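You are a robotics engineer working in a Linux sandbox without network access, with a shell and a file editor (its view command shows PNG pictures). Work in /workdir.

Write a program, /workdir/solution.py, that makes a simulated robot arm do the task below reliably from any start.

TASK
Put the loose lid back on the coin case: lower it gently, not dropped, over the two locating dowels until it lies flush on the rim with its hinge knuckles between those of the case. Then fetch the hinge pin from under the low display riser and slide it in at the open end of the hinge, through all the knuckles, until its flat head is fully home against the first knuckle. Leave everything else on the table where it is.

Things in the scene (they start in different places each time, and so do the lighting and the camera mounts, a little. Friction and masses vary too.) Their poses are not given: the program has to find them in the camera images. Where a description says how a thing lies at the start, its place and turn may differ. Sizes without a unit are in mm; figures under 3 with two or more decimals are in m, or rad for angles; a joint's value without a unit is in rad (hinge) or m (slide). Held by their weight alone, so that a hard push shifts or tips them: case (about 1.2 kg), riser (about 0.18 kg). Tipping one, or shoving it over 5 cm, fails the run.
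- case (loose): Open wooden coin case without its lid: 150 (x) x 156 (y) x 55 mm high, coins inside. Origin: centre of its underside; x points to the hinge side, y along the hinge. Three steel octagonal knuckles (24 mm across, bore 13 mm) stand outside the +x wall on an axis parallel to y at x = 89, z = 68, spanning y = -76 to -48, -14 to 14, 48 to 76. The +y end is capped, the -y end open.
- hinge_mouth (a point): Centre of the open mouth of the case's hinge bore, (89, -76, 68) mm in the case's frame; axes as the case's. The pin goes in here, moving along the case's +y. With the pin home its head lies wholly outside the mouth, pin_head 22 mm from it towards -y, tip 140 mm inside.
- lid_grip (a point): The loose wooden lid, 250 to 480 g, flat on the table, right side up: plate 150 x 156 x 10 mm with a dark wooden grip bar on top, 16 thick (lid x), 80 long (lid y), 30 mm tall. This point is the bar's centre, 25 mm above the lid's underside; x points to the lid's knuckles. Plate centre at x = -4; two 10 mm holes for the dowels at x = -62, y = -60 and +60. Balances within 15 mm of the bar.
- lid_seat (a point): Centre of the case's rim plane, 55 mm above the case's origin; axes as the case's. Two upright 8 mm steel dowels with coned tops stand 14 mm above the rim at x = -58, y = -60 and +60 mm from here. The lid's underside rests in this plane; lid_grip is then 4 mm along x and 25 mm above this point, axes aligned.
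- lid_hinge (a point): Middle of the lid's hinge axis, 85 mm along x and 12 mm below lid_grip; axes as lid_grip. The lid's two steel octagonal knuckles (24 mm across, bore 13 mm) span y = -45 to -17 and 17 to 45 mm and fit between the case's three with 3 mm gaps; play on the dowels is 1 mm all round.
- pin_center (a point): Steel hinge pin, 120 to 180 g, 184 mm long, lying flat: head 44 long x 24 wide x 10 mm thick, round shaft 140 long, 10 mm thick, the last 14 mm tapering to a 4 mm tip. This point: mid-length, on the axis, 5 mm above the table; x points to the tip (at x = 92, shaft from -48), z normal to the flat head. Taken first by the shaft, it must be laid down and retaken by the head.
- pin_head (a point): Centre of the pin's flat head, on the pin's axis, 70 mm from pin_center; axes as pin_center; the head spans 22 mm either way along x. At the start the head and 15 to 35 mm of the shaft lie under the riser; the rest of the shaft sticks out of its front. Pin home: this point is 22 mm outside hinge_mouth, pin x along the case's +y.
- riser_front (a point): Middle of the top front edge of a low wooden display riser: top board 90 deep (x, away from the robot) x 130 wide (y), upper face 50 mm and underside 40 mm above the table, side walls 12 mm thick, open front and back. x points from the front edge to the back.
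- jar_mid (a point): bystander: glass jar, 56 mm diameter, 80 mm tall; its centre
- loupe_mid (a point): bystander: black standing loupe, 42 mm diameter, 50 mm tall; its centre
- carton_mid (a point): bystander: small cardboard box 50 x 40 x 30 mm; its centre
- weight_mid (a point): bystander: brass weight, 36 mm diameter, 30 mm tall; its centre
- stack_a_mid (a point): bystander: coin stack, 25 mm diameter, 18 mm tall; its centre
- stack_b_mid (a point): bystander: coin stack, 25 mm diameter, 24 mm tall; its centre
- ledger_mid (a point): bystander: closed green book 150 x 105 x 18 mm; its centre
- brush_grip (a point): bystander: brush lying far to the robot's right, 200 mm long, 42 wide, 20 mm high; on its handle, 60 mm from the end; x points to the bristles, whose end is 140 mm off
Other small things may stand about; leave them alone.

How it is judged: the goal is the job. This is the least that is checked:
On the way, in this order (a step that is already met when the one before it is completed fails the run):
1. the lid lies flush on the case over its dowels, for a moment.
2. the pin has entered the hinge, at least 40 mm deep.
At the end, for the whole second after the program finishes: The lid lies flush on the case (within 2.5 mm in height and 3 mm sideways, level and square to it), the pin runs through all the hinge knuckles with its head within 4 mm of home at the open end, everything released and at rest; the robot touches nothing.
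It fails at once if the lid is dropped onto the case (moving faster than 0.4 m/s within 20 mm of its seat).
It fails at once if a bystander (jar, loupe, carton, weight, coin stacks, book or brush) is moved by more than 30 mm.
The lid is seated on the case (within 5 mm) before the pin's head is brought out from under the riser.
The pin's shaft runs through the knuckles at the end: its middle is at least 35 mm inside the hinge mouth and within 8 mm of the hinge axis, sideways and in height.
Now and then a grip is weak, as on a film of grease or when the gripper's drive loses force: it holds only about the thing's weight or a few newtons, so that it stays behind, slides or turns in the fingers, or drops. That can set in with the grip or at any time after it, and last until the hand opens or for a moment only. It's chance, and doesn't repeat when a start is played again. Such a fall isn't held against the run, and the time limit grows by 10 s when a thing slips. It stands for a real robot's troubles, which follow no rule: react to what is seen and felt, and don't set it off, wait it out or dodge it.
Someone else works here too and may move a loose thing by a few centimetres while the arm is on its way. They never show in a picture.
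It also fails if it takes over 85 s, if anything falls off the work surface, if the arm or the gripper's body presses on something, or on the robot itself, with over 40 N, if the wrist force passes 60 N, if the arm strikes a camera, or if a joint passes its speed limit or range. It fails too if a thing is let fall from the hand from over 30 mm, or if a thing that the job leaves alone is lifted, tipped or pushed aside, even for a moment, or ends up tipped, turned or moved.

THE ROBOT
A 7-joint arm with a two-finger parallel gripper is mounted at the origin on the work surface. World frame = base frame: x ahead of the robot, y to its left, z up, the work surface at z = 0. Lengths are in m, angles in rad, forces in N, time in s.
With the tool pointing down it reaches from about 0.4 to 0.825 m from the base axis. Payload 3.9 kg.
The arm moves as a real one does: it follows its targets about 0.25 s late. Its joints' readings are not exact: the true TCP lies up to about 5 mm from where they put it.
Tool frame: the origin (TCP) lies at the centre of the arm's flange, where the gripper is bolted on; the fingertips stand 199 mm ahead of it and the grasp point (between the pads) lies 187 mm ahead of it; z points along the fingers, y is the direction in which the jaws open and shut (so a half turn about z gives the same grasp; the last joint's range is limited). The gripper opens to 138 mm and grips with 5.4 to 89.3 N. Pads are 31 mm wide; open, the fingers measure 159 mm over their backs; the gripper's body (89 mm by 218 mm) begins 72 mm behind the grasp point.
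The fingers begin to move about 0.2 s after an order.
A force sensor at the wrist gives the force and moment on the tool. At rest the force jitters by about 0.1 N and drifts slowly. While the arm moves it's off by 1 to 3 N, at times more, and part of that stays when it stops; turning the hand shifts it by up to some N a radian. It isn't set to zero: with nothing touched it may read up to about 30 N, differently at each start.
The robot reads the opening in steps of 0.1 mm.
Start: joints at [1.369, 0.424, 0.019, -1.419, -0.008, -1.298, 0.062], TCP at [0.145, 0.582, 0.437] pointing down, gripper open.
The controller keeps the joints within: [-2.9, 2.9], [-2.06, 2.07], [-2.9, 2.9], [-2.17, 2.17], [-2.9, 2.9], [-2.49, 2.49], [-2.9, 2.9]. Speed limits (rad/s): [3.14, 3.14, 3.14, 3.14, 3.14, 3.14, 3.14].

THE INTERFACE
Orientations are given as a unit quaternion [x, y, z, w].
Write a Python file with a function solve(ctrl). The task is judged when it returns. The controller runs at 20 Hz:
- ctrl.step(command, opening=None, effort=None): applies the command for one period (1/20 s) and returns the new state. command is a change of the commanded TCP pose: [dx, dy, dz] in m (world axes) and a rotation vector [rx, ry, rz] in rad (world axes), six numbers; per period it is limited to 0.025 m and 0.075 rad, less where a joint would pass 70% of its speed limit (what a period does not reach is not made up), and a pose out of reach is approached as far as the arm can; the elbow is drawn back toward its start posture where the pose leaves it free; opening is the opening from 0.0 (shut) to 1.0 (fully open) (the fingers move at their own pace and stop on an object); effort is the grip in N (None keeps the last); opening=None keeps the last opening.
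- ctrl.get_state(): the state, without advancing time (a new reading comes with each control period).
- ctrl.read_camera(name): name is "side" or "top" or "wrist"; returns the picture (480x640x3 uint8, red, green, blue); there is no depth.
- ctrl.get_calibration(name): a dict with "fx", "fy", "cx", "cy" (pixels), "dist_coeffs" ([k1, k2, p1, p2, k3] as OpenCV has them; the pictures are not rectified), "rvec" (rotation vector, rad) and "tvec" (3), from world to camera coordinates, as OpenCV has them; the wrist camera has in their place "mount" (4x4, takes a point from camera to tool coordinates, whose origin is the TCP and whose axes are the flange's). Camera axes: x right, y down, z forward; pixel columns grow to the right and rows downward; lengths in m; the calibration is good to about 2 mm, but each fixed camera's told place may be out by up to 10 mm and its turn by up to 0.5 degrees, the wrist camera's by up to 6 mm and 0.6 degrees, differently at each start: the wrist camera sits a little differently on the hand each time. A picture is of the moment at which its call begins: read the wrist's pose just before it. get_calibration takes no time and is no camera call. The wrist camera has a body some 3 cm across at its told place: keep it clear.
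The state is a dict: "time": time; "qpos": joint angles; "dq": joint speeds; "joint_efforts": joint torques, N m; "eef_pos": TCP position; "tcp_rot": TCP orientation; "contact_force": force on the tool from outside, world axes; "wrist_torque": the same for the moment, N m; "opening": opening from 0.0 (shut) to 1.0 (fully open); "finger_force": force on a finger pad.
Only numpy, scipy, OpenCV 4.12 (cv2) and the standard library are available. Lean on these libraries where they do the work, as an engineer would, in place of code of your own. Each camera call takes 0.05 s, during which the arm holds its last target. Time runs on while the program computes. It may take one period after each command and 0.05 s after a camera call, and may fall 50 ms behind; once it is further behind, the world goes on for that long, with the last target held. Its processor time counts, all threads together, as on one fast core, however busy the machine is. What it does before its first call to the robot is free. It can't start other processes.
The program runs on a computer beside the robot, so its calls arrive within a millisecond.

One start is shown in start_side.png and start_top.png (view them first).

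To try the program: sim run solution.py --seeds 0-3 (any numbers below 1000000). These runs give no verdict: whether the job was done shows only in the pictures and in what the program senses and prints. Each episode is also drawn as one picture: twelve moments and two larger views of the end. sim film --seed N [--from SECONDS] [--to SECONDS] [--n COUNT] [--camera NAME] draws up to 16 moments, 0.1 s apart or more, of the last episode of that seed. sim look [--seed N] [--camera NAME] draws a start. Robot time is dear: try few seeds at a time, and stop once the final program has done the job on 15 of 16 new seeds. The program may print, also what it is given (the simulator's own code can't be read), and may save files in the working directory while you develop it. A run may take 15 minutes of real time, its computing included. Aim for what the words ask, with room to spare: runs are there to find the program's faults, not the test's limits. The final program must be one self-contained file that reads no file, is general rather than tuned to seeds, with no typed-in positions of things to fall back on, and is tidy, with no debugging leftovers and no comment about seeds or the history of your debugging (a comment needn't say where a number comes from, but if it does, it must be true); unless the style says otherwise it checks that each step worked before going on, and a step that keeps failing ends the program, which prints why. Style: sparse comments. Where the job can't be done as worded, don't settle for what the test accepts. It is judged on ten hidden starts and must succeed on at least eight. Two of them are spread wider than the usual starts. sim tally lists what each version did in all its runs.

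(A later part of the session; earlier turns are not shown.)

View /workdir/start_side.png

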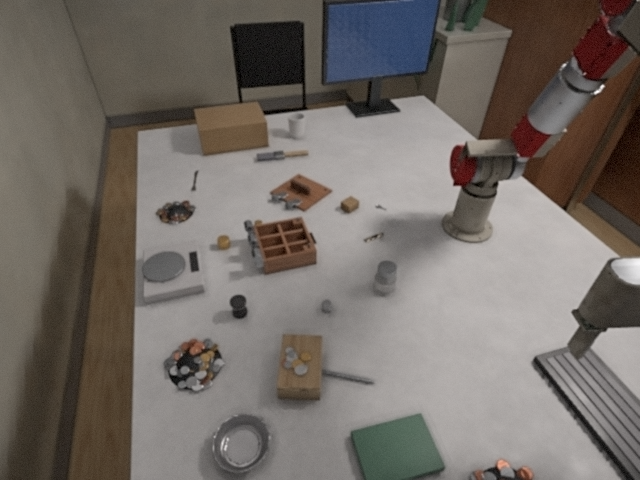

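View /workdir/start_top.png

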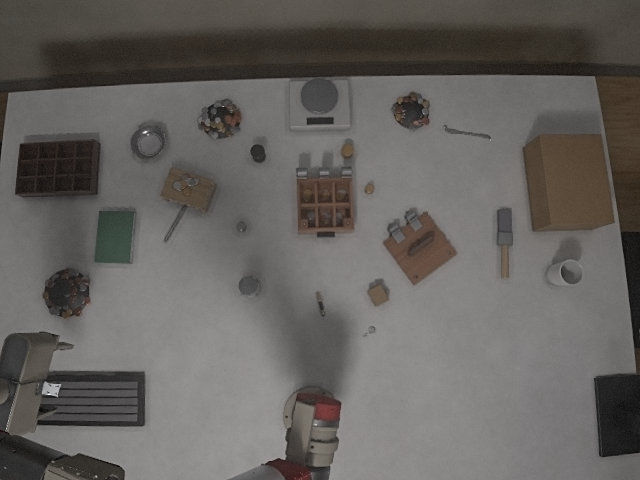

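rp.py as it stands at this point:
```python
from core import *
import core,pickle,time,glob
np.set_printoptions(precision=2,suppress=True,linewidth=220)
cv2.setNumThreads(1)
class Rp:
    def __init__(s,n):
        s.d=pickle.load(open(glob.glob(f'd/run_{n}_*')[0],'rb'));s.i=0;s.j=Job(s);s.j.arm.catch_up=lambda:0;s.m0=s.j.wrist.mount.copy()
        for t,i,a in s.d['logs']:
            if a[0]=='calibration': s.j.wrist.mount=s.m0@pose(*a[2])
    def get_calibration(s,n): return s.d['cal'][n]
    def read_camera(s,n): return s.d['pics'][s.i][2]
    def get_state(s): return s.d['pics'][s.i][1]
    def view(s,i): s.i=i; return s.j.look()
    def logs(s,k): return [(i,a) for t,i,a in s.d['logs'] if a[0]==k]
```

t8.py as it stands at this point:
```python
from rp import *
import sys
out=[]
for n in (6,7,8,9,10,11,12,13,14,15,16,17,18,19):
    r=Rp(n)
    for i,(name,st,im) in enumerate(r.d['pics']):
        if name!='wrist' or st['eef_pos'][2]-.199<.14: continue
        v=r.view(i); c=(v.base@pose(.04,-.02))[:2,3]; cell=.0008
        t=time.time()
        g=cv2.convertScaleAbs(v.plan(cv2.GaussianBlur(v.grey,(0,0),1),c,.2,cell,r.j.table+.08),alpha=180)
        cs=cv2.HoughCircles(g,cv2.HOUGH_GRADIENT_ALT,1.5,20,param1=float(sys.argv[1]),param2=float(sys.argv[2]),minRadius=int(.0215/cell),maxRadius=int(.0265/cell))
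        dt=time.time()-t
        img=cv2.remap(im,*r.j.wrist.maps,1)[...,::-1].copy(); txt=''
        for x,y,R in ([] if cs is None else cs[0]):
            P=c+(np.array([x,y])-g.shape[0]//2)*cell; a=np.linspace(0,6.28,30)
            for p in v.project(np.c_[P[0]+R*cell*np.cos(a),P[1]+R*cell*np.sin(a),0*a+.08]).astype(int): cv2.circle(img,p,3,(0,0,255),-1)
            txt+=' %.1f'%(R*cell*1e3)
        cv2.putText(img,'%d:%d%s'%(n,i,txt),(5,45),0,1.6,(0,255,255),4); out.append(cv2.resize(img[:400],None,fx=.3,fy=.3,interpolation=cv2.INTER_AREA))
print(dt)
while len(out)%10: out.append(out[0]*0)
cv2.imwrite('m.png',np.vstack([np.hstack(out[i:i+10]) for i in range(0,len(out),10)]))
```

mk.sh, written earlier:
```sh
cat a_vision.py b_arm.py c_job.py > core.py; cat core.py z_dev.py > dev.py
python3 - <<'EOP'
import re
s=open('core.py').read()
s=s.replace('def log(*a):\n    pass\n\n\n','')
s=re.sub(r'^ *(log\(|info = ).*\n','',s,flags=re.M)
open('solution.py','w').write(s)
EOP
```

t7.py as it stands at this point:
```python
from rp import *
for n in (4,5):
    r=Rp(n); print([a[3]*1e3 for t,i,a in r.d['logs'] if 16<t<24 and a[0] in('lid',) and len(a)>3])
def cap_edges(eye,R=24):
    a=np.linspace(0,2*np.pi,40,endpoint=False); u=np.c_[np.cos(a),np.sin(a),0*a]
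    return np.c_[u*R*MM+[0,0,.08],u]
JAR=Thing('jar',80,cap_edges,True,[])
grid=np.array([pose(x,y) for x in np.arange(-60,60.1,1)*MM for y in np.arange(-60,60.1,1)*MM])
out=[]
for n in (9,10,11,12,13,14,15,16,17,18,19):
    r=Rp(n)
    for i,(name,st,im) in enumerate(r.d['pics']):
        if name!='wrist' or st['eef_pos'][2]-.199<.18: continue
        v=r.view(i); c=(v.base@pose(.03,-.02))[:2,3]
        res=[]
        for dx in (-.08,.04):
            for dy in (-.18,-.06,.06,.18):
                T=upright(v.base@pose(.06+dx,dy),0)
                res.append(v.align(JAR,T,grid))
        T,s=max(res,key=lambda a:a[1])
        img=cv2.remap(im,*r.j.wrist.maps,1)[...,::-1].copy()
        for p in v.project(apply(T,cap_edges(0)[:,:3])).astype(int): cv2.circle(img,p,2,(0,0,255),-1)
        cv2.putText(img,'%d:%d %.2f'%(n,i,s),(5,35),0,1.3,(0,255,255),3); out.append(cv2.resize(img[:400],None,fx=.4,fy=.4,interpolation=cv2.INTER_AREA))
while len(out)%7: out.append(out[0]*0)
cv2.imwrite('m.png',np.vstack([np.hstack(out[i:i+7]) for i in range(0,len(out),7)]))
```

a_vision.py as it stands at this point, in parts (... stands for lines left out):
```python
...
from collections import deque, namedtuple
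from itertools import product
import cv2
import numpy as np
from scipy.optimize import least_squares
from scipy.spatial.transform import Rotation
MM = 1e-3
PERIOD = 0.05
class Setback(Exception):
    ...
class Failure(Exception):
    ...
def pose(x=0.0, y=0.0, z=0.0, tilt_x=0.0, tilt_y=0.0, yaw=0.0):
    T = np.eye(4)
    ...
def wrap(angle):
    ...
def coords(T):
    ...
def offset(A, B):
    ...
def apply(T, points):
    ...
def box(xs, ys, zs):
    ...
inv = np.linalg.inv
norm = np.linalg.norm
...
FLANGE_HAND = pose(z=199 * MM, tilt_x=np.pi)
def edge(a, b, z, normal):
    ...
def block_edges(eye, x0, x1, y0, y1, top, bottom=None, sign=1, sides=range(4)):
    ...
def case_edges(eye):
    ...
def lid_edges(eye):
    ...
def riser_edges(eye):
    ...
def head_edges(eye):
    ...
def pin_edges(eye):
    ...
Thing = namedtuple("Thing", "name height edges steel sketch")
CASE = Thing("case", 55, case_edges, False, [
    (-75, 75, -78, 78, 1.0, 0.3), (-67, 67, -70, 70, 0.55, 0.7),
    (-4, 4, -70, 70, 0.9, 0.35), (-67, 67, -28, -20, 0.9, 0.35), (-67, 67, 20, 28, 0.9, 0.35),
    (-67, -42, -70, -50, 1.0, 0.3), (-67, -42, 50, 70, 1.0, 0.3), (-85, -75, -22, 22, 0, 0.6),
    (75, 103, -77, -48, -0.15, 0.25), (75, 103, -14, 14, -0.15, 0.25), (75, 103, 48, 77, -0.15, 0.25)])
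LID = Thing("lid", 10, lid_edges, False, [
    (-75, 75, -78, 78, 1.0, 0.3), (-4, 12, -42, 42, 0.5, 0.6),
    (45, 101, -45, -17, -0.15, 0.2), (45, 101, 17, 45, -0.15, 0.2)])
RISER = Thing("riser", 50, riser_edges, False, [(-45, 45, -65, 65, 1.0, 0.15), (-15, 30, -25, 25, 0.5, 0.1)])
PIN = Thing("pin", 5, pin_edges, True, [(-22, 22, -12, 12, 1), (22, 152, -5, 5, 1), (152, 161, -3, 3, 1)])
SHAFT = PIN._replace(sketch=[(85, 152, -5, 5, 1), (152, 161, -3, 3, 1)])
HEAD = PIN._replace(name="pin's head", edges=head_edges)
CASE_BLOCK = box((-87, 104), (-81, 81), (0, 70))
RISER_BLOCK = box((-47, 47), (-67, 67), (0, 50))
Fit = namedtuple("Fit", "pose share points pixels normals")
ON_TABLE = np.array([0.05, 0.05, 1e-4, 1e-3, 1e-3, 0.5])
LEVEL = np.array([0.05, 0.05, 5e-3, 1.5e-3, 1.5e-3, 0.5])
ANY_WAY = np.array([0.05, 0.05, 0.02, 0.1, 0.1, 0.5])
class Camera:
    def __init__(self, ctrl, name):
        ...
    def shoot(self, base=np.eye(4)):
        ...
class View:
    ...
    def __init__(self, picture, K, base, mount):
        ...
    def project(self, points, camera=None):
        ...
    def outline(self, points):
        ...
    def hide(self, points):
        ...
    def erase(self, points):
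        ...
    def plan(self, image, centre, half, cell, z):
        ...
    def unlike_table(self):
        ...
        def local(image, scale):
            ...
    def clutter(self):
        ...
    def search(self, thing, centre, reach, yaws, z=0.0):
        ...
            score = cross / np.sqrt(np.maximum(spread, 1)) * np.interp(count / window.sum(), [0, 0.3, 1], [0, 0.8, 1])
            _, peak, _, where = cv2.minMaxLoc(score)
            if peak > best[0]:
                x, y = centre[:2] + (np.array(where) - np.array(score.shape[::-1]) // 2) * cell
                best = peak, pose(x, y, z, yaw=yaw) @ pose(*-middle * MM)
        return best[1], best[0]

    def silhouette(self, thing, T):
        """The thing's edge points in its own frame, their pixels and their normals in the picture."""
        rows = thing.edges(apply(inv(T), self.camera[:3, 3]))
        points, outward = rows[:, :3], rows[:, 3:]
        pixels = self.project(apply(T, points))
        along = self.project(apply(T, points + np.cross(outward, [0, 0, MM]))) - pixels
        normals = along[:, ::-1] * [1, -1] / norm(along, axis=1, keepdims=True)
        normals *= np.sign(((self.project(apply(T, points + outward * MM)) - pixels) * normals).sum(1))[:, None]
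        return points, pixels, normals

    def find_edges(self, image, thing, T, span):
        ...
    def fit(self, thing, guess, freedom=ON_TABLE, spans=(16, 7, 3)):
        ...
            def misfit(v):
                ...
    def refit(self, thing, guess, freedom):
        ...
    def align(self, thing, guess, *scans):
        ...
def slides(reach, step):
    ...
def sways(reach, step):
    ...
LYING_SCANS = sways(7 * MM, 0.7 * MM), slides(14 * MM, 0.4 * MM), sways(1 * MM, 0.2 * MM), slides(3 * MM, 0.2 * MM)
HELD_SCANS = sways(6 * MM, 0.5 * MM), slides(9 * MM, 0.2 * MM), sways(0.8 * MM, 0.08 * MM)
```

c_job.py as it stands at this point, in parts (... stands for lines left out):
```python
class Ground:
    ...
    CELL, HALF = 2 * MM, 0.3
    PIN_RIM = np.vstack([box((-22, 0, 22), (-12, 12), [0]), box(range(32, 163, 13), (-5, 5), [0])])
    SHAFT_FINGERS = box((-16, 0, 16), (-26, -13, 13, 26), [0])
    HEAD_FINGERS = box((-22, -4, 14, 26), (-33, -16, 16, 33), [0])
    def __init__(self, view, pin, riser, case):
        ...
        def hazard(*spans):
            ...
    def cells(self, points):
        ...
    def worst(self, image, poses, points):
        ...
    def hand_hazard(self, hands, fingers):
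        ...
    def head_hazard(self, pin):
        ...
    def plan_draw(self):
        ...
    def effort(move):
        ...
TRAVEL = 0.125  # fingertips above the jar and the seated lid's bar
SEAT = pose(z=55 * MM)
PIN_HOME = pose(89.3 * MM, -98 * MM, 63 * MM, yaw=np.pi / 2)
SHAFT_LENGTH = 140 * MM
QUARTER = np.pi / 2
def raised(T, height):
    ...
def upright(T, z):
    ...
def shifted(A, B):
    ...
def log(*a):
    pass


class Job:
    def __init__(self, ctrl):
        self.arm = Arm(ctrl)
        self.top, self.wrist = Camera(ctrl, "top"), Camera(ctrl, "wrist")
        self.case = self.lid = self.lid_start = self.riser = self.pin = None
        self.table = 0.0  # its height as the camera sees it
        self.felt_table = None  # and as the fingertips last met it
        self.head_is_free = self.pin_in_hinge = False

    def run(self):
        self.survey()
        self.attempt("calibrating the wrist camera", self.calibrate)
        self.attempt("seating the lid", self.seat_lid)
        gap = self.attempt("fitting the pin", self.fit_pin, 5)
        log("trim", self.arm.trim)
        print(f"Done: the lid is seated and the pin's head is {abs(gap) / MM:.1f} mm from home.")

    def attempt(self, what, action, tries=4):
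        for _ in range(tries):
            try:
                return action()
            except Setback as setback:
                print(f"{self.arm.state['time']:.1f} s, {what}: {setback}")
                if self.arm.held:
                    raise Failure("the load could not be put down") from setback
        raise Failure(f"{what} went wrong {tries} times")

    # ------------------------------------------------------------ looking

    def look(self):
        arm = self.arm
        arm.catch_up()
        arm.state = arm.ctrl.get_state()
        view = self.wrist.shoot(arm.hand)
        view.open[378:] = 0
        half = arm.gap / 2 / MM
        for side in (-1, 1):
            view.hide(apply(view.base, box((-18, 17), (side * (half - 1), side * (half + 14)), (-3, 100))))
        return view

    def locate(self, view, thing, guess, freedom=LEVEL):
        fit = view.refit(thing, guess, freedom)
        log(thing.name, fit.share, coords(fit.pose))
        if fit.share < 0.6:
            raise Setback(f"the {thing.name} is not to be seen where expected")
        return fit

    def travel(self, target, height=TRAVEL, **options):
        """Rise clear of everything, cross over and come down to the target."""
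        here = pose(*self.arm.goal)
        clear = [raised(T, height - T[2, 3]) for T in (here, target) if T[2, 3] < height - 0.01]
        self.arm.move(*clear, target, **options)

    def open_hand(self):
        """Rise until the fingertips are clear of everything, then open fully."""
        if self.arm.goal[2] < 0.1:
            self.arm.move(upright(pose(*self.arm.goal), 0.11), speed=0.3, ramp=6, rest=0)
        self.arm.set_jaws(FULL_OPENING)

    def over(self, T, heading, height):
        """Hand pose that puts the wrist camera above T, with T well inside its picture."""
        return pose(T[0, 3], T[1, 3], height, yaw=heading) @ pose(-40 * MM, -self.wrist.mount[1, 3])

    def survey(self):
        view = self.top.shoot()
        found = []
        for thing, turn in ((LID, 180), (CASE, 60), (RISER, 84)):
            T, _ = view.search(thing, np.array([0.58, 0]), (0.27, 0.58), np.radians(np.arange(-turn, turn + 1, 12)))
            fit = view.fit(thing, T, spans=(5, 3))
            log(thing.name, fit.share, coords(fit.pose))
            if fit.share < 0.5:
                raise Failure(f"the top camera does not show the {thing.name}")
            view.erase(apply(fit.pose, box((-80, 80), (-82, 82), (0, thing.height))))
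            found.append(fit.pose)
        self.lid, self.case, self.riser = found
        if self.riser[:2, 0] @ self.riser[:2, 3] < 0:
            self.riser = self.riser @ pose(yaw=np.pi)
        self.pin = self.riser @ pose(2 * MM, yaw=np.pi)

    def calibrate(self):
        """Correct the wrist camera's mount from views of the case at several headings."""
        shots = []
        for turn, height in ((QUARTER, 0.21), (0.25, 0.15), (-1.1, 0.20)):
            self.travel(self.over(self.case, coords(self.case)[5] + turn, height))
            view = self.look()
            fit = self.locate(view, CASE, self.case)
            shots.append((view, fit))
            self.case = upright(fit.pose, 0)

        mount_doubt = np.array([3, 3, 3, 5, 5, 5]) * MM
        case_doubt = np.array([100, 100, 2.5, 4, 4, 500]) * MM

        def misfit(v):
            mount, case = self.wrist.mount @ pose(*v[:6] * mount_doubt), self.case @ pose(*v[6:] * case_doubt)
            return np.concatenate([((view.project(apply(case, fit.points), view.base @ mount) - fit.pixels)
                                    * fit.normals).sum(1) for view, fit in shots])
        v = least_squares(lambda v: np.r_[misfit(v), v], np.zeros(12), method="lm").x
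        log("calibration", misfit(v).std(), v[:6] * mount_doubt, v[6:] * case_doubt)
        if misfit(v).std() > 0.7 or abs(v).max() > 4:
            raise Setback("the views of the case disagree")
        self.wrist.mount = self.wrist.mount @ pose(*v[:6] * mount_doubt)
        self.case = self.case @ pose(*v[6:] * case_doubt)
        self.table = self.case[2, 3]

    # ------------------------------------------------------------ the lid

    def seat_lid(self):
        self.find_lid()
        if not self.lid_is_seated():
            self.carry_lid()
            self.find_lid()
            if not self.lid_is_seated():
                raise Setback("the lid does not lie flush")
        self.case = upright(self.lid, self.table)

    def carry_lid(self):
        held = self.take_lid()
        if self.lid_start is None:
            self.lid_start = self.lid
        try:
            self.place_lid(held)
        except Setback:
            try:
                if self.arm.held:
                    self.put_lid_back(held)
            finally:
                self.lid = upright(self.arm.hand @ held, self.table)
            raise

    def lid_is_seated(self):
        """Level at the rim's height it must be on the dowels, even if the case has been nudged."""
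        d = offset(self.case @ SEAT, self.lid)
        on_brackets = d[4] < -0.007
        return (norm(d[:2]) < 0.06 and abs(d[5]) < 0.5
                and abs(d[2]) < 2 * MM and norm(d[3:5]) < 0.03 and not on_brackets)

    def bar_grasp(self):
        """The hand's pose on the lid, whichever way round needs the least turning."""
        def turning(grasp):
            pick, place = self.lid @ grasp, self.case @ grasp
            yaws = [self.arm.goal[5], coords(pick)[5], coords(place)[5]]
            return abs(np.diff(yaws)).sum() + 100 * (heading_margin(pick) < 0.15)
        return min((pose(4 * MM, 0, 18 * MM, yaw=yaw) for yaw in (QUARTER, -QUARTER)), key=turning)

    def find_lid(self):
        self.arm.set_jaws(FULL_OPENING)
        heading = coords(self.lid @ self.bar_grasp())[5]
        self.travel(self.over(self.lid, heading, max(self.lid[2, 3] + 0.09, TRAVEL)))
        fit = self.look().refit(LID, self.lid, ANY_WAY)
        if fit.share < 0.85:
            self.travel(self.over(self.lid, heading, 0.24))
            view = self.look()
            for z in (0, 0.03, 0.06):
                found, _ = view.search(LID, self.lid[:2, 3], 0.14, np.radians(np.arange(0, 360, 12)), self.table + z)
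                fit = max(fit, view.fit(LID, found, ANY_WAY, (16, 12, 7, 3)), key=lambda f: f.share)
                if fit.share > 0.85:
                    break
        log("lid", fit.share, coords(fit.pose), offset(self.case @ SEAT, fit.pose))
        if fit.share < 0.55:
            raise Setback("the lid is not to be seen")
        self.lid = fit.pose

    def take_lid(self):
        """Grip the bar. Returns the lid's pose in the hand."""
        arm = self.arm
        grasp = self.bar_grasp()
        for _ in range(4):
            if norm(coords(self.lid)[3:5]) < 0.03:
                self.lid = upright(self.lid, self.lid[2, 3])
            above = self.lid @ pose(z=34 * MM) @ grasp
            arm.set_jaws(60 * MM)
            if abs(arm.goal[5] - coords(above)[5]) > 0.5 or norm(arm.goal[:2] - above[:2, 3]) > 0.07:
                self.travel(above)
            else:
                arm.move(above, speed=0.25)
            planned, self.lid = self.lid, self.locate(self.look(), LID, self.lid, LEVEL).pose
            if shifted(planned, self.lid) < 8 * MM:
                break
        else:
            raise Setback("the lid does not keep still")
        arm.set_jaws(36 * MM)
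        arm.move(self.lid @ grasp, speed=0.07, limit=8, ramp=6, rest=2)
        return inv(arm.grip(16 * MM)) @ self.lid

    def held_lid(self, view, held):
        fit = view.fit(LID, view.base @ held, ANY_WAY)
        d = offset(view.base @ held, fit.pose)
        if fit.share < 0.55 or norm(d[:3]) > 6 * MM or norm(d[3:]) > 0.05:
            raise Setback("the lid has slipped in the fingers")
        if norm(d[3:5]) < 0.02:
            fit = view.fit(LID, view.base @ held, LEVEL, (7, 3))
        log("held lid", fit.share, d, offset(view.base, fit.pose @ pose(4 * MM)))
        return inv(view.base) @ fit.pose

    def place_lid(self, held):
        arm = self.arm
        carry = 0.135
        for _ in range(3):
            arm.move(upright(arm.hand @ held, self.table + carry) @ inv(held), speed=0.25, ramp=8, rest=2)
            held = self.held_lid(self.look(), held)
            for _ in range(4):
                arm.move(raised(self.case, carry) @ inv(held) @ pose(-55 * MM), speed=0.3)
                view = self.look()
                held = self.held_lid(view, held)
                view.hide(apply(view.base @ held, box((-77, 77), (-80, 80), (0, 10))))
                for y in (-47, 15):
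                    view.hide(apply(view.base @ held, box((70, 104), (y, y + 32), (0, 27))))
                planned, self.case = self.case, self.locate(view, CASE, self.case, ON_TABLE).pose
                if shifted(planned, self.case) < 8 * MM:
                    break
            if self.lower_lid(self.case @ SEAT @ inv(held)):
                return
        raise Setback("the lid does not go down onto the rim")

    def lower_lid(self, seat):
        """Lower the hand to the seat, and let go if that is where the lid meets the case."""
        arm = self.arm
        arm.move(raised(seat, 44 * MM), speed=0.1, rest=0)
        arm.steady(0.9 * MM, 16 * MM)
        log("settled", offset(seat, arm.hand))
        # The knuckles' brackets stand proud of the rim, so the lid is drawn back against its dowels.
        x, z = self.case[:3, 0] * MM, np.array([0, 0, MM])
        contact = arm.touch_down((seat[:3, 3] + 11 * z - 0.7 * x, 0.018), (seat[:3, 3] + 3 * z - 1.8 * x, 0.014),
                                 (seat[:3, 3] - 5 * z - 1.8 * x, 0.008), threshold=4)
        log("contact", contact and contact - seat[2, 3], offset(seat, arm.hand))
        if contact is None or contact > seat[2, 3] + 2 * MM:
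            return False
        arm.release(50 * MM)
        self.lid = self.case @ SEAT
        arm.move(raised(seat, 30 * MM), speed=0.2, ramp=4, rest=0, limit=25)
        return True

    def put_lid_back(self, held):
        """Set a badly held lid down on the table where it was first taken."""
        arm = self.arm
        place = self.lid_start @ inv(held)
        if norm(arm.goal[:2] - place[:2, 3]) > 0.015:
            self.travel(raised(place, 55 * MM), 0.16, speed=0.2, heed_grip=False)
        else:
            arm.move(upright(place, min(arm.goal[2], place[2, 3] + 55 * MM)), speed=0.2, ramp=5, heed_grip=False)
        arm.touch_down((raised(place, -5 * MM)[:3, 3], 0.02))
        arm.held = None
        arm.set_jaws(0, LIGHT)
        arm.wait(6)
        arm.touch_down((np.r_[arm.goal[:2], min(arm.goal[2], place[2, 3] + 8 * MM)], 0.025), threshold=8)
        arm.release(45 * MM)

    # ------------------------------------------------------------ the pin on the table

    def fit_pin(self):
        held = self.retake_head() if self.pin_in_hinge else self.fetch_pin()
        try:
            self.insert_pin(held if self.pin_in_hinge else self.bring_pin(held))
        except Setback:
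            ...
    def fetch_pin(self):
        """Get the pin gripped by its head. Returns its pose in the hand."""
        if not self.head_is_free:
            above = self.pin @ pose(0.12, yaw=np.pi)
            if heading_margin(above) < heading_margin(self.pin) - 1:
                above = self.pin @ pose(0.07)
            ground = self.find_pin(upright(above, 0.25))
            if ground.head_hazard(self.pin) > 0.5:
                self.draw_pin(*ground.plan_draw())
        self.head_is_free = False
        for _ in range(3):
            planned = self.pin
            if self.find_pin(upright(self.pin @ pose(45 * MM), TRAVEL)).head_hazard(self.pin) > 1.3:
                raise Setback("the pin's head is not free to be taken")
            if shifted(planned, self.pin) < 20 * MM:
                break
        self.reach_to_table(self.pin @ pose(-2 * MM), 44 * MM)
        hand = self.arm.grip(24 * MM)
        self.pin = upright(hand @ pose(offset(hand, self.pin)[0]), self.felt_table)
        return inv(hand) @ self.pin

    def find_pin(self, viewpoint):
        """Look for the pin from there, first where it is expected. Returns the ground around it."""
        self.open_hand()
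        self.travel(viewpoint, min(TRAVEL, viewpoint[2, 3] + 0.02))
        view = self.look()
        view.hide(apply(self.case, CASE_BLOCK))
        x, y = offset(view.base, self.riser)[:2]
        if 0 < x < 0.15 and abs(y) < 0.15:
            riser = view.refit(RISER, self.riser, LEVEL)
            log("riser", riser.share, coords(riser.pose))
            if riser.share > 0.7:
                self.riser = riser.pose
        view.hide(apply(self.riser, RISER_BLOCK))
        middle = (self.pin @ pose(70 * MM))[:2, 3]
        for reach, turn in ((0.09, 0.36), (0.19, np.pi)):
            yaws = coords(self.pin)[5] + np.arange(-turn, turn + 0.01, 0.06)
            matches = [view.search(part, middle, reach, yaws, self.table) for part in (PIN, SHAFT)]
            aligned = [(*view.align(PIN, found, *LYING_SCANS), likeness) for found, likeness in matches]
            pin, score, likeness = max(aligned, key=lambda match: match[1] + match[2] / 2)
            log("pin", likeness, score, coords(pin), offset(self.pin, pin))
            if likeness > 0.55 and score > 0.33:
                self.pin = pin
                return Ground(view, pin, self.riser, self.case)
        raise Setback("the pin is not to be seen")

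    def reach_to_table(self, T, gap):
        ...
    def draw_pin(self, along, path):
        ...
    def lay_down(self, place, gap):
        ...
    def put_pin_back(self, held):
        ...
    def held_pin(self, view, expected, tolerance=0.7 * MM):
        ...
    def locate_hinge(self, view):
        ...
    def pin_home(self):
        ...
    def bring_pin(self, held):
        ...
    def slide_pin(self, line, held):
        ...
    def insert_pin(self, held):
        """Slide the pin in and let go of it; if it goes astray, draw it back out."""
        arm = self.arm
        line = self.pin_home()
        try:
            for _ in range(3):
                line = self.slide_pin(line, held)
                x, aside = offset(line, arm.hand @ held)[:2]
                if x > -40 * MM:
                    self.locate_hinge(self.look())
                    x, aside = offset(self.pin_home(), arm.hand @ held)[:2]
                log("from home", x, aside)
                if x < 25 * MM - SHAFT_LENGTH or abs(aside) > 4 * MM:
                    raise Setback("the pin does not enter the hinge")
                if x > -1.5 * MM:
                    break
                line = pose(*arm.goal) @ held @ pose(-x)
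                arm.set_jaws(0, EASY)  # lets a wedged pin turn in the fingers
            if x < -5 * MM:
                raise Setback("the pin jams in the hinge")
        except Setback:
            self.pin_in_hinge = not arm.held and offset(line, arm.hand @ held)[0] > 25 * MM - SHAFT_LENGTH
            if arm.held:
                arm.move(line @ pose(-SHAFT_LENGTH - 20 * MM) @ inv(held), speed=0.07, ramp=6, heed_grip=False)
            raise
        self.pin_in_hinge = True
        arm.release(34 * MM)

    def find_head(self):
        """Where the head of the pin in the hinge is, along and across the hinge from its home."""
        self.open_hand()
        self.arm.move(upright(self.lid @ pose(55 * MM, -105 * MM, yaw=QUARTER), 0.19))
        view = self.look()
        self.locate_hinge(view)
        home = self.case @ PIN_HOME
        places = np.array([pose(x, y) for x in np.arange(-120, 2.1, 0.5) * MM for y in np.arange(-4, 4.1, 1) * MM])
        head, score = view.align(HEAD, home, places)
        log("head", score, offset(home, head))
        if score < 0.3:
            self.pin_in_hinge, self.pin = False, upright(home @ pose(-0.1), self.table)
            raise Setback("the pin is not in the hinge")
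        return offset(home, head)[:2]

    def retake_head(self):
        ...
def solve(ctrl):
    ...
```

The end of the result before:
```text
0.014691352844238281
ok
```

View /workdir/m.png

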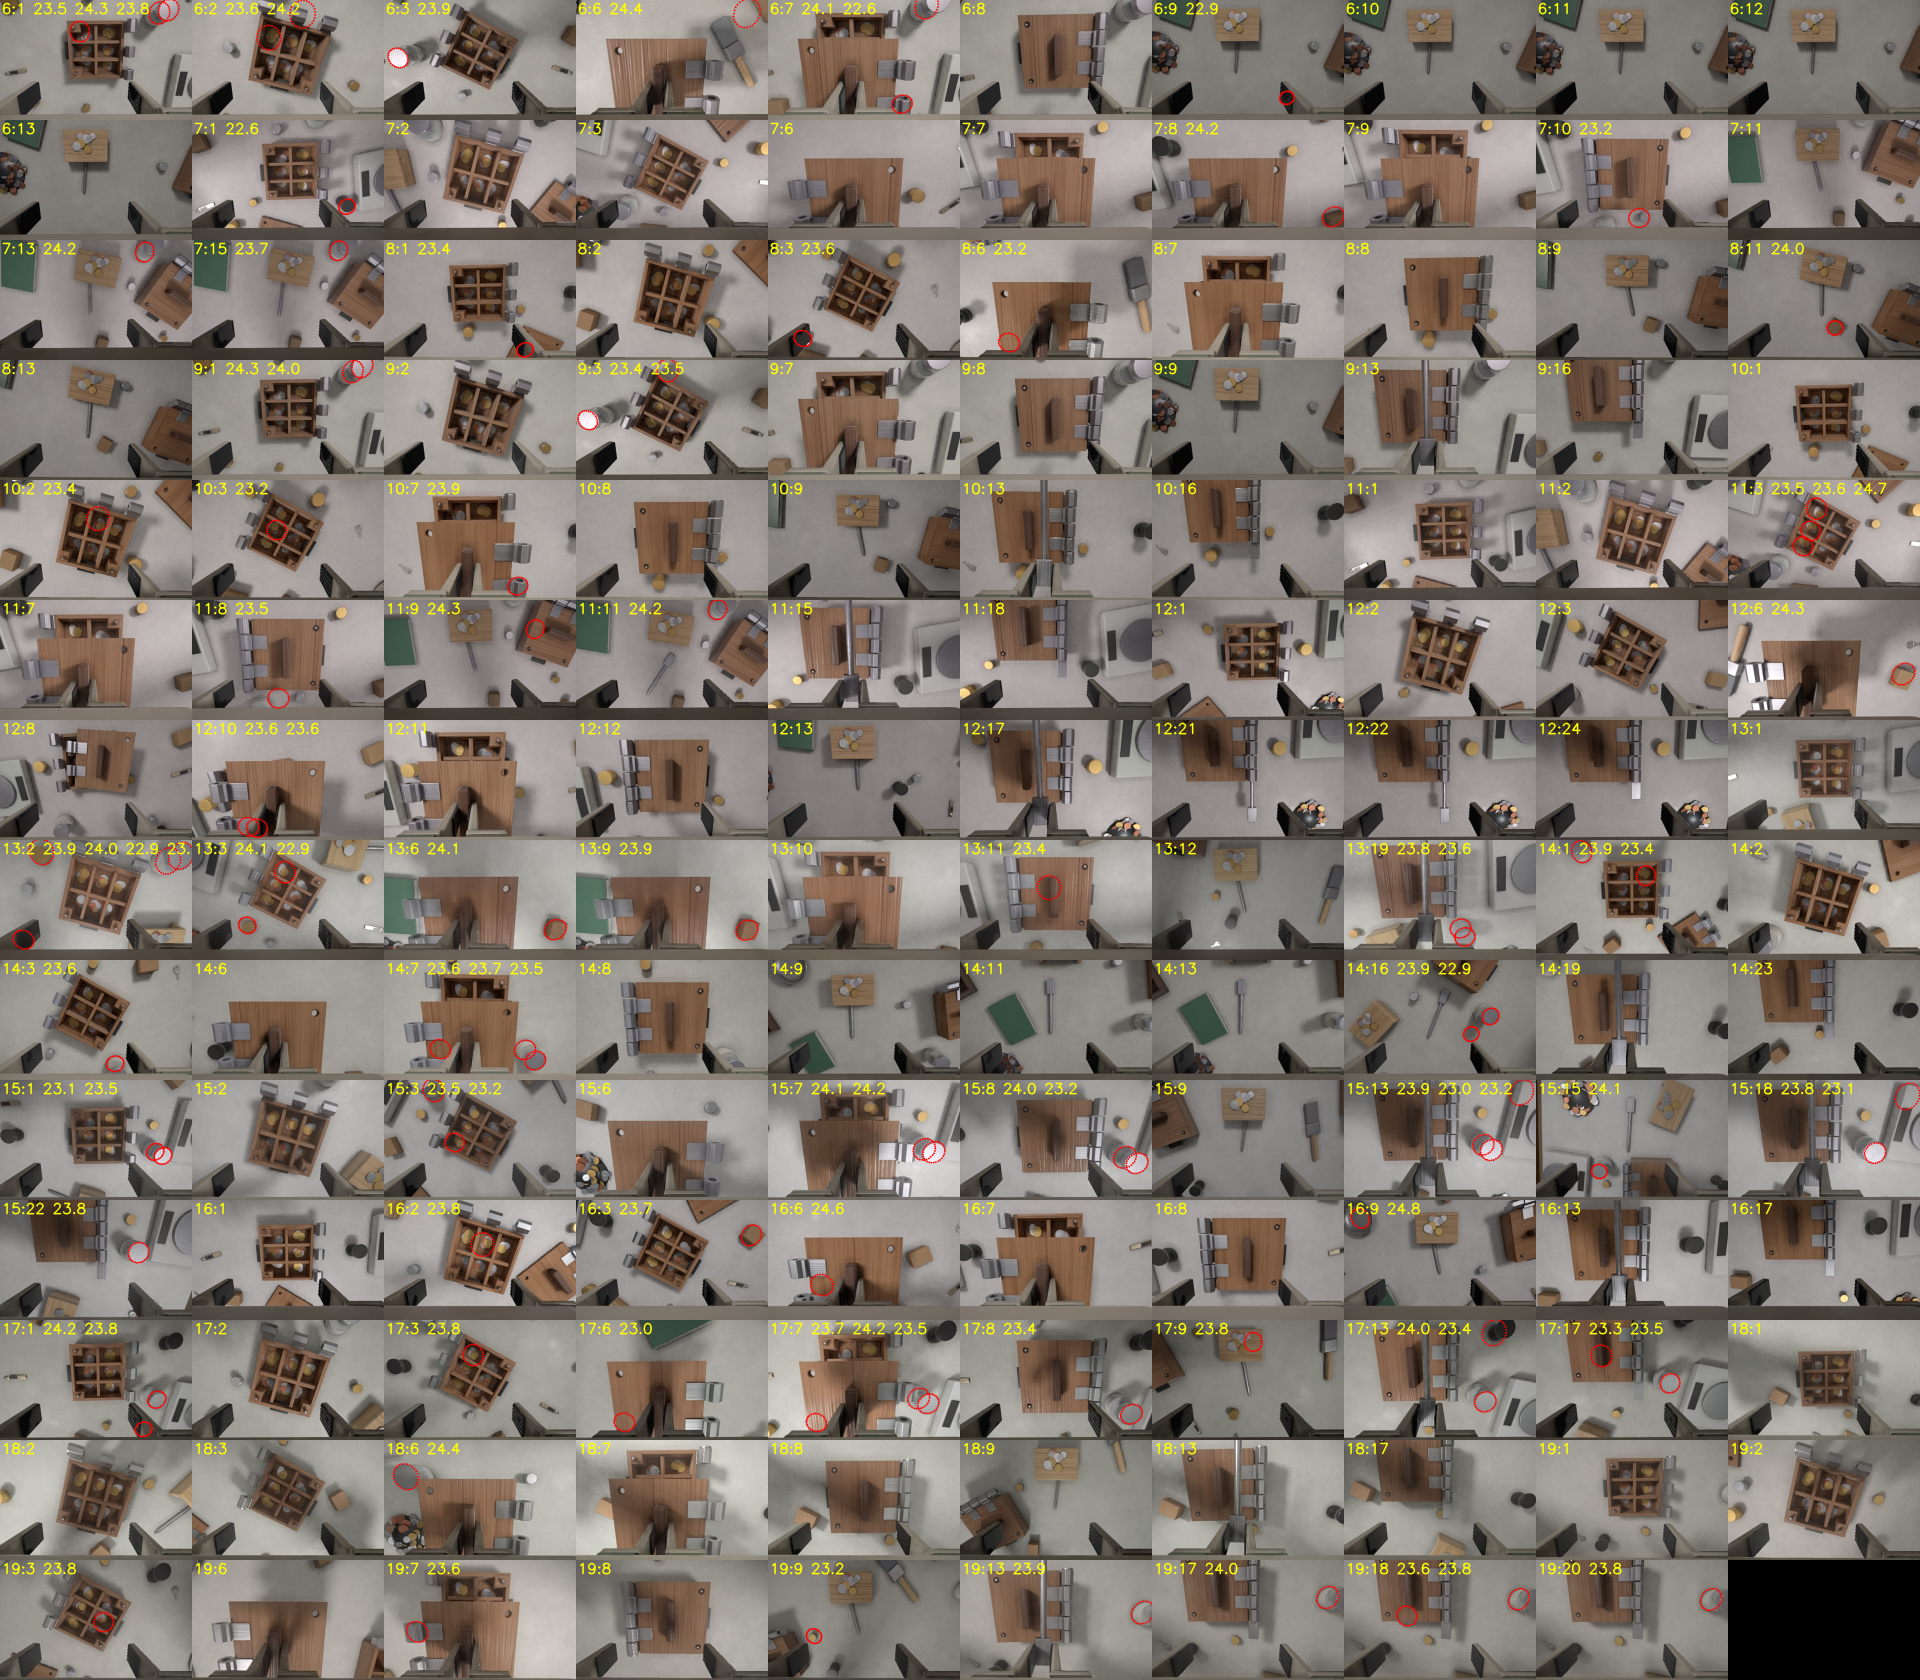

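```bash
cd /workdir && cat > t8.py <<'EOF'
from rp import *
import sys
out=[]
def find_cap(v,centre,half,z):
    cell=0.8*MM
    grey,red=(v.plan(cv2.GaussianBlur(i,(0,0),1),centre,half,cell,z) for i in (v.grey,v.red))
    gx,gy=cv2.Sobel(grey,-1,1,0,scale=1/8),cv2.Sobel(grey,-1,0,1,scale=1/8)
    size=cv2.magnitude(gx,gy)**2+0.004**2
    n=int(26*MM/cell); y,x=np.mgrid[-n:n+1,-n:n+1]; rr=np.hypot(x,y)+1e-9
    ring=(abs(rr*cell-24*MM)<0.8*MM).astype(np.float32); ring/=ring.sum()
    a=np.arctan2(y,x)
    score=cv2.filter2D((gx*gx-gy*gy)/size,-1,(ring*np.cos(2*a)).astype(np.float32))+cv2.filter2D(2*gx*gy/size,-1,(ring*np.sin(2*a)).astype(np.float32))
    score[cv2.blur(abs(red),(n,n))>0.1]=0
    _,peak,_,w=cv2.minMaxLoc(score)
    return centre+(np.array(w)-np.array(score.shape[::-1])//2)*cell,peak
for n in (6,7,8,9,10,11,12,13,14,15,16,17,18,19):
    r=Rp(n)
    for i,(name,st,im) in enumerate(r.d['pics']):
        if name!='wrist' or st['eef_pos'][2]-.199<.14: continue
        v=r.view(i); c=(v.base@pose(.04,-.02))[:2,3]
        t=time.time(); z=.08+(r.logs('calibration')[0][1][3][2]+r.logs('case')[3][1][2][2]*0)
        P,s=find_cap(v,c,.2,z); dt=time.time()-t
        img=cv2.remap(im,*r.j.wrist.maps,1)[...,::-1].copy(); a=np.linspace(0,6.28,30)
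        for p in v.project(np.c_[P[0]+.024*np.cos(a),P[1]+.024*np.sin(a),0*a+z]).astype(int): cv2.circle(img,p,3,(0,0,255),-1)
        cv2.putText(img,'%d:%d %.2f'%(n,i,s),(5,45),0,1.6,(0,255,255),4); out.append((s,cv2.resize(img[:400],None,fx=.3,fy=.3,interpolation=cv2.INTER_AREA)))
print(dt)
out=[o for s,o in sorted(out,key=lambda a:-a[0])]
while len(out)%10: out.append(out[0]*0)
cv2.imwrite('m.png',np.vstack([np.hstack(out[i:i+10]) for i in range(0,len(out),10)]))
EOF
python3 t8.py && echo ok
```

View /workdir/m.png

```text
0.02855396270751953
ok
```

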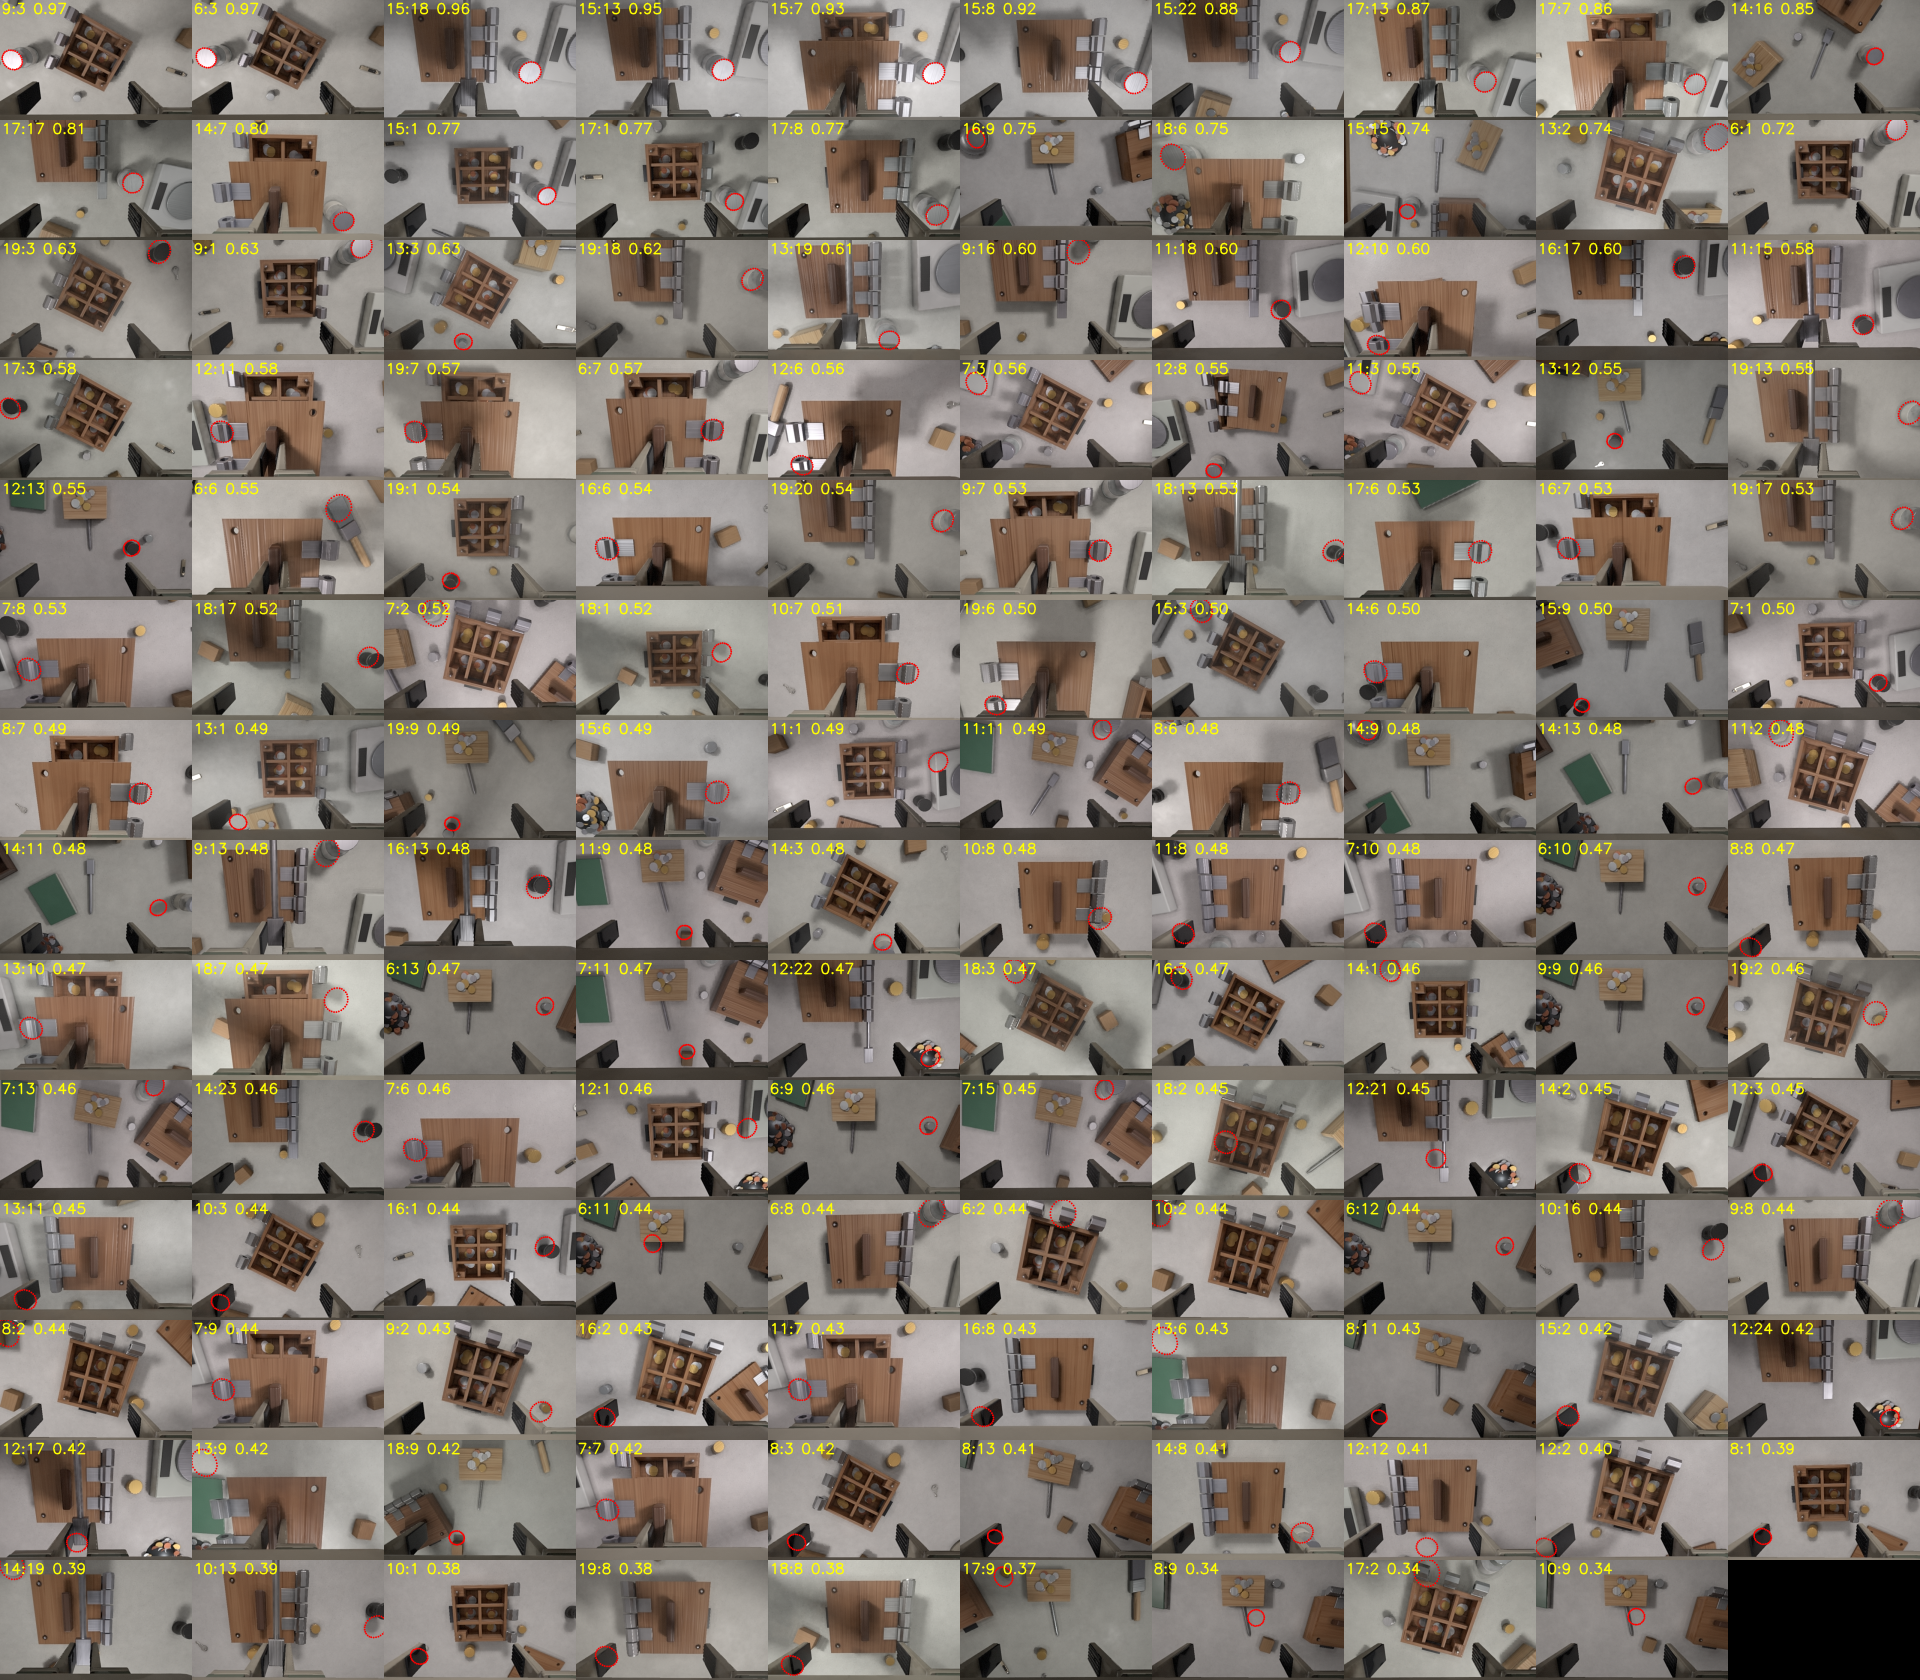

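```bash
cd /workdir && python3 - <<'EOF'
def edit(f):
    global s,name; name=f; s=open(f).read()
def save(): open(name,'w').write(s)
def between(a,b,new):
    global s
    i=s.index(a); j=s.index(b,i); s=s[:i]+new+s[j:]
def sub(a,b):
    global s
    assert s.count(a)==1,(a,s.count(a)); s=s.replace(a,b)
edit('a_vision.py')
sub('''    def silhouette(self''','''    def find_disc(self, radius, centre, half, z):
        """Centre of the best plain grey disc on that plane, and the share of its rim that shows."""
        cell = 0.8 * MM
        grey, red = (self.plan(cv2.GaussianBlur(image, (0, 0), 1), centre, half, cell, z)
                     for image in (self.grey, self.red))
        gx, gy = (cv2.Sobel(grey, -1, d, 1 - d, scale=1 / 8) for d in (1, 0))
        power = gx ** 2 + gy ** 2 + 0.004 ** 2
        n = int(radius / cell) + 2
        y, x = np.mgrid[-n:n + 1, -n:n + 1] * cell
        rim, inside = (abs(np.hypot(x, y) - r) < cell for r in (radius, radius - 4 * MM))
        weights, angle = rim / rim.sum() - inside / inside.sum(), 2 * np.arctan2(y, x)
        score = (cv2.filter2D((gx ** 2 - gy ** 2) / power, -1, weights * np.cos(angle))
                 + cv2.filter2D(2 * gx * gy / power, -1, weights * np.sin(angle)))
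        score[cv2.blur(abs(red), (n, n)) > 0.1] = 0
        _, peak, _, where = cv2.minMaxLoc(score)
        return centre + (np.array(where) - np.array(score.shape[::-1]) // 2) * cell, peak

    def silhouette(self''')
save()
edit('c_job.py')
sub('''self.lid_start = self.riser = self.pin = None''','''self.lid_start = self.riser = self.pin = self.jar = None''')
sub('''        self.attempt("seating the lid"''','''        self.look_for_jar()
        self.attempt("seating the lid"''')
sub('''    # ------------------------------------------------------------ the lid
''','''    def look_for_jar(self):
        """The jar is the one thing tall enough to bar the pin's way to the hinge."""
        self.travel(upright(self.case @ pose(70 * MM, -145 * MM, yaw=-QUARTER), 0.25))
        lane = self.case @ pose(89 * MM, -200 * MM)
        centre, share = self.look().find_disc(24 * MM, lane[:2, 3], (0.12, 0.17), self.table + 80 * MM)
        log("jar", share, offset(self.case, pose(*centre)))
        if share > 0.62:
            self.jar = pose(*centre)

    # ------------------------------------------------------------ the lid
''')
between('    def seat_lid','    def carry_lid','''    def seat_lid(self):
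        self.find_lid()
        if not self.lid_is_seated():
            self.carry_lid()
            self.find_lid()
        if self.lid_is_seated() and self.jar_clearance() < 3 * MM:
            self.turn_case()
            self.find_lid()
        if not self.lid_is_seated():
            raise Setback("the lid does not lie flush")
        if self.jar_clearance() < 3 * MM:
            raise Setback("the jar is still in the pin's way")
        self.case = upright(self.lid, self.table)

''')
sub('on_brackets = d[4] < -0.007','on_brackets = d[0] > 0 and d[4] < -0.005')
sub('''        self.arm.set_jaws(FULL_OPENING)
        heading =''','''        self.open_hand()
        heading =''')
sub('''    # ------------------------------------------------------------ the pin on the table
''','''    def jar_clearance(self, turn=0.0):
        """Room between the jar and the fingers on their way to the hinge, were the closed case so turned."""
        if self.jar is None:
            return np.inf
        x, y = offset(self.lid @ pose(yaw=turn) @ PIN_HOME, self.jar)[:2]
        return np.hypot(x - np.clip(x, -190 * MM, 15 * MM), y) - 55 * MM

    def turn_case(self):
        """Turn the closed case on the spot by its bar, just enough for the pin to pass the jar."""
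        turns = [turn for turn in np.arange(-0.45, 0.46, 0.01) if self.jar_clearance(turn) > 9 * MM]
        if not turns:
            raise Failure("the jar bars the pin's way to the hinge")
        turn = min(turns, key=abs)
        print(f"The jar is in the pin's way: turning the case by {np.degrees(turn):.0f} degrees.")
        held = self.take_lid()
        # Going a little too far and back leaves the lid in the middle of its play on the dowels.
        angles = np.sign(turn) * np.r_[0:abs(turn) + 0.021:0.01, abs(turn) + 0.02:abs(turn):-0.004]
        try:
            self.arm.move(*(self.lid @ pose(yaw=angle) @ inv(held) for angle in angles), ramp=4, heed_grip=False)
        finally:
            self.lid = self.arm.hand @ held
            self.case = upright(self.lid, self.table)
            self.arm.release(50 * MM)

    # ------------------------------------------------------------ the pin on the table
''')
sub('''        self.pin_in_hinge = True
        arm.release(34 * MM)
''','''        self.pin_in_hinge = True
        arm.goal[:3] -= 7 * MM * line[:3, 0]  # or the arm would spring forward as the fingers open
        arm.release(32 * MM)
''')
sub('self.reach_to_table(self.pin @ pose(-2 * MM), 44 * MM)','self.reach_to_table(self.pin @ pose(-3 * MM), 44 * MM)')
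save()
EOF
sh mk.sh
python3 - <<'EOF'
s=open('t8.py').read()
i=s.index('def find_cap');j=s.index('for n in (6')
s=s[:i]+'find_cap=lambda v,c,h,z:v.find_disc(.024,c,h,z)\n'+s[j:]
s=s.replace('key=lambda a:-a[0])]','key=lambda a:-a[0])][:40]')
open('t8.py','w').write(s)
EOF
python3 t8.py; python3 - <<'EOF'
from rp import *
r=Rp(19); v=r.view(1); base=pose(0,0,.25); cam=base@r.j.wrist.mount
for px in ((320,0),(320,378)):
    d=cam[:3,:3]@inv(v.K)@[*px,1]; print(cam[:3,3]+d*(.08-cam[2,3])/d[2])
EOF
```

View /workdir/m.png

```text
0.025739192962646484
[ 0.18 -0.02  0.08]
[-0.15 -0.02  0.08]
```

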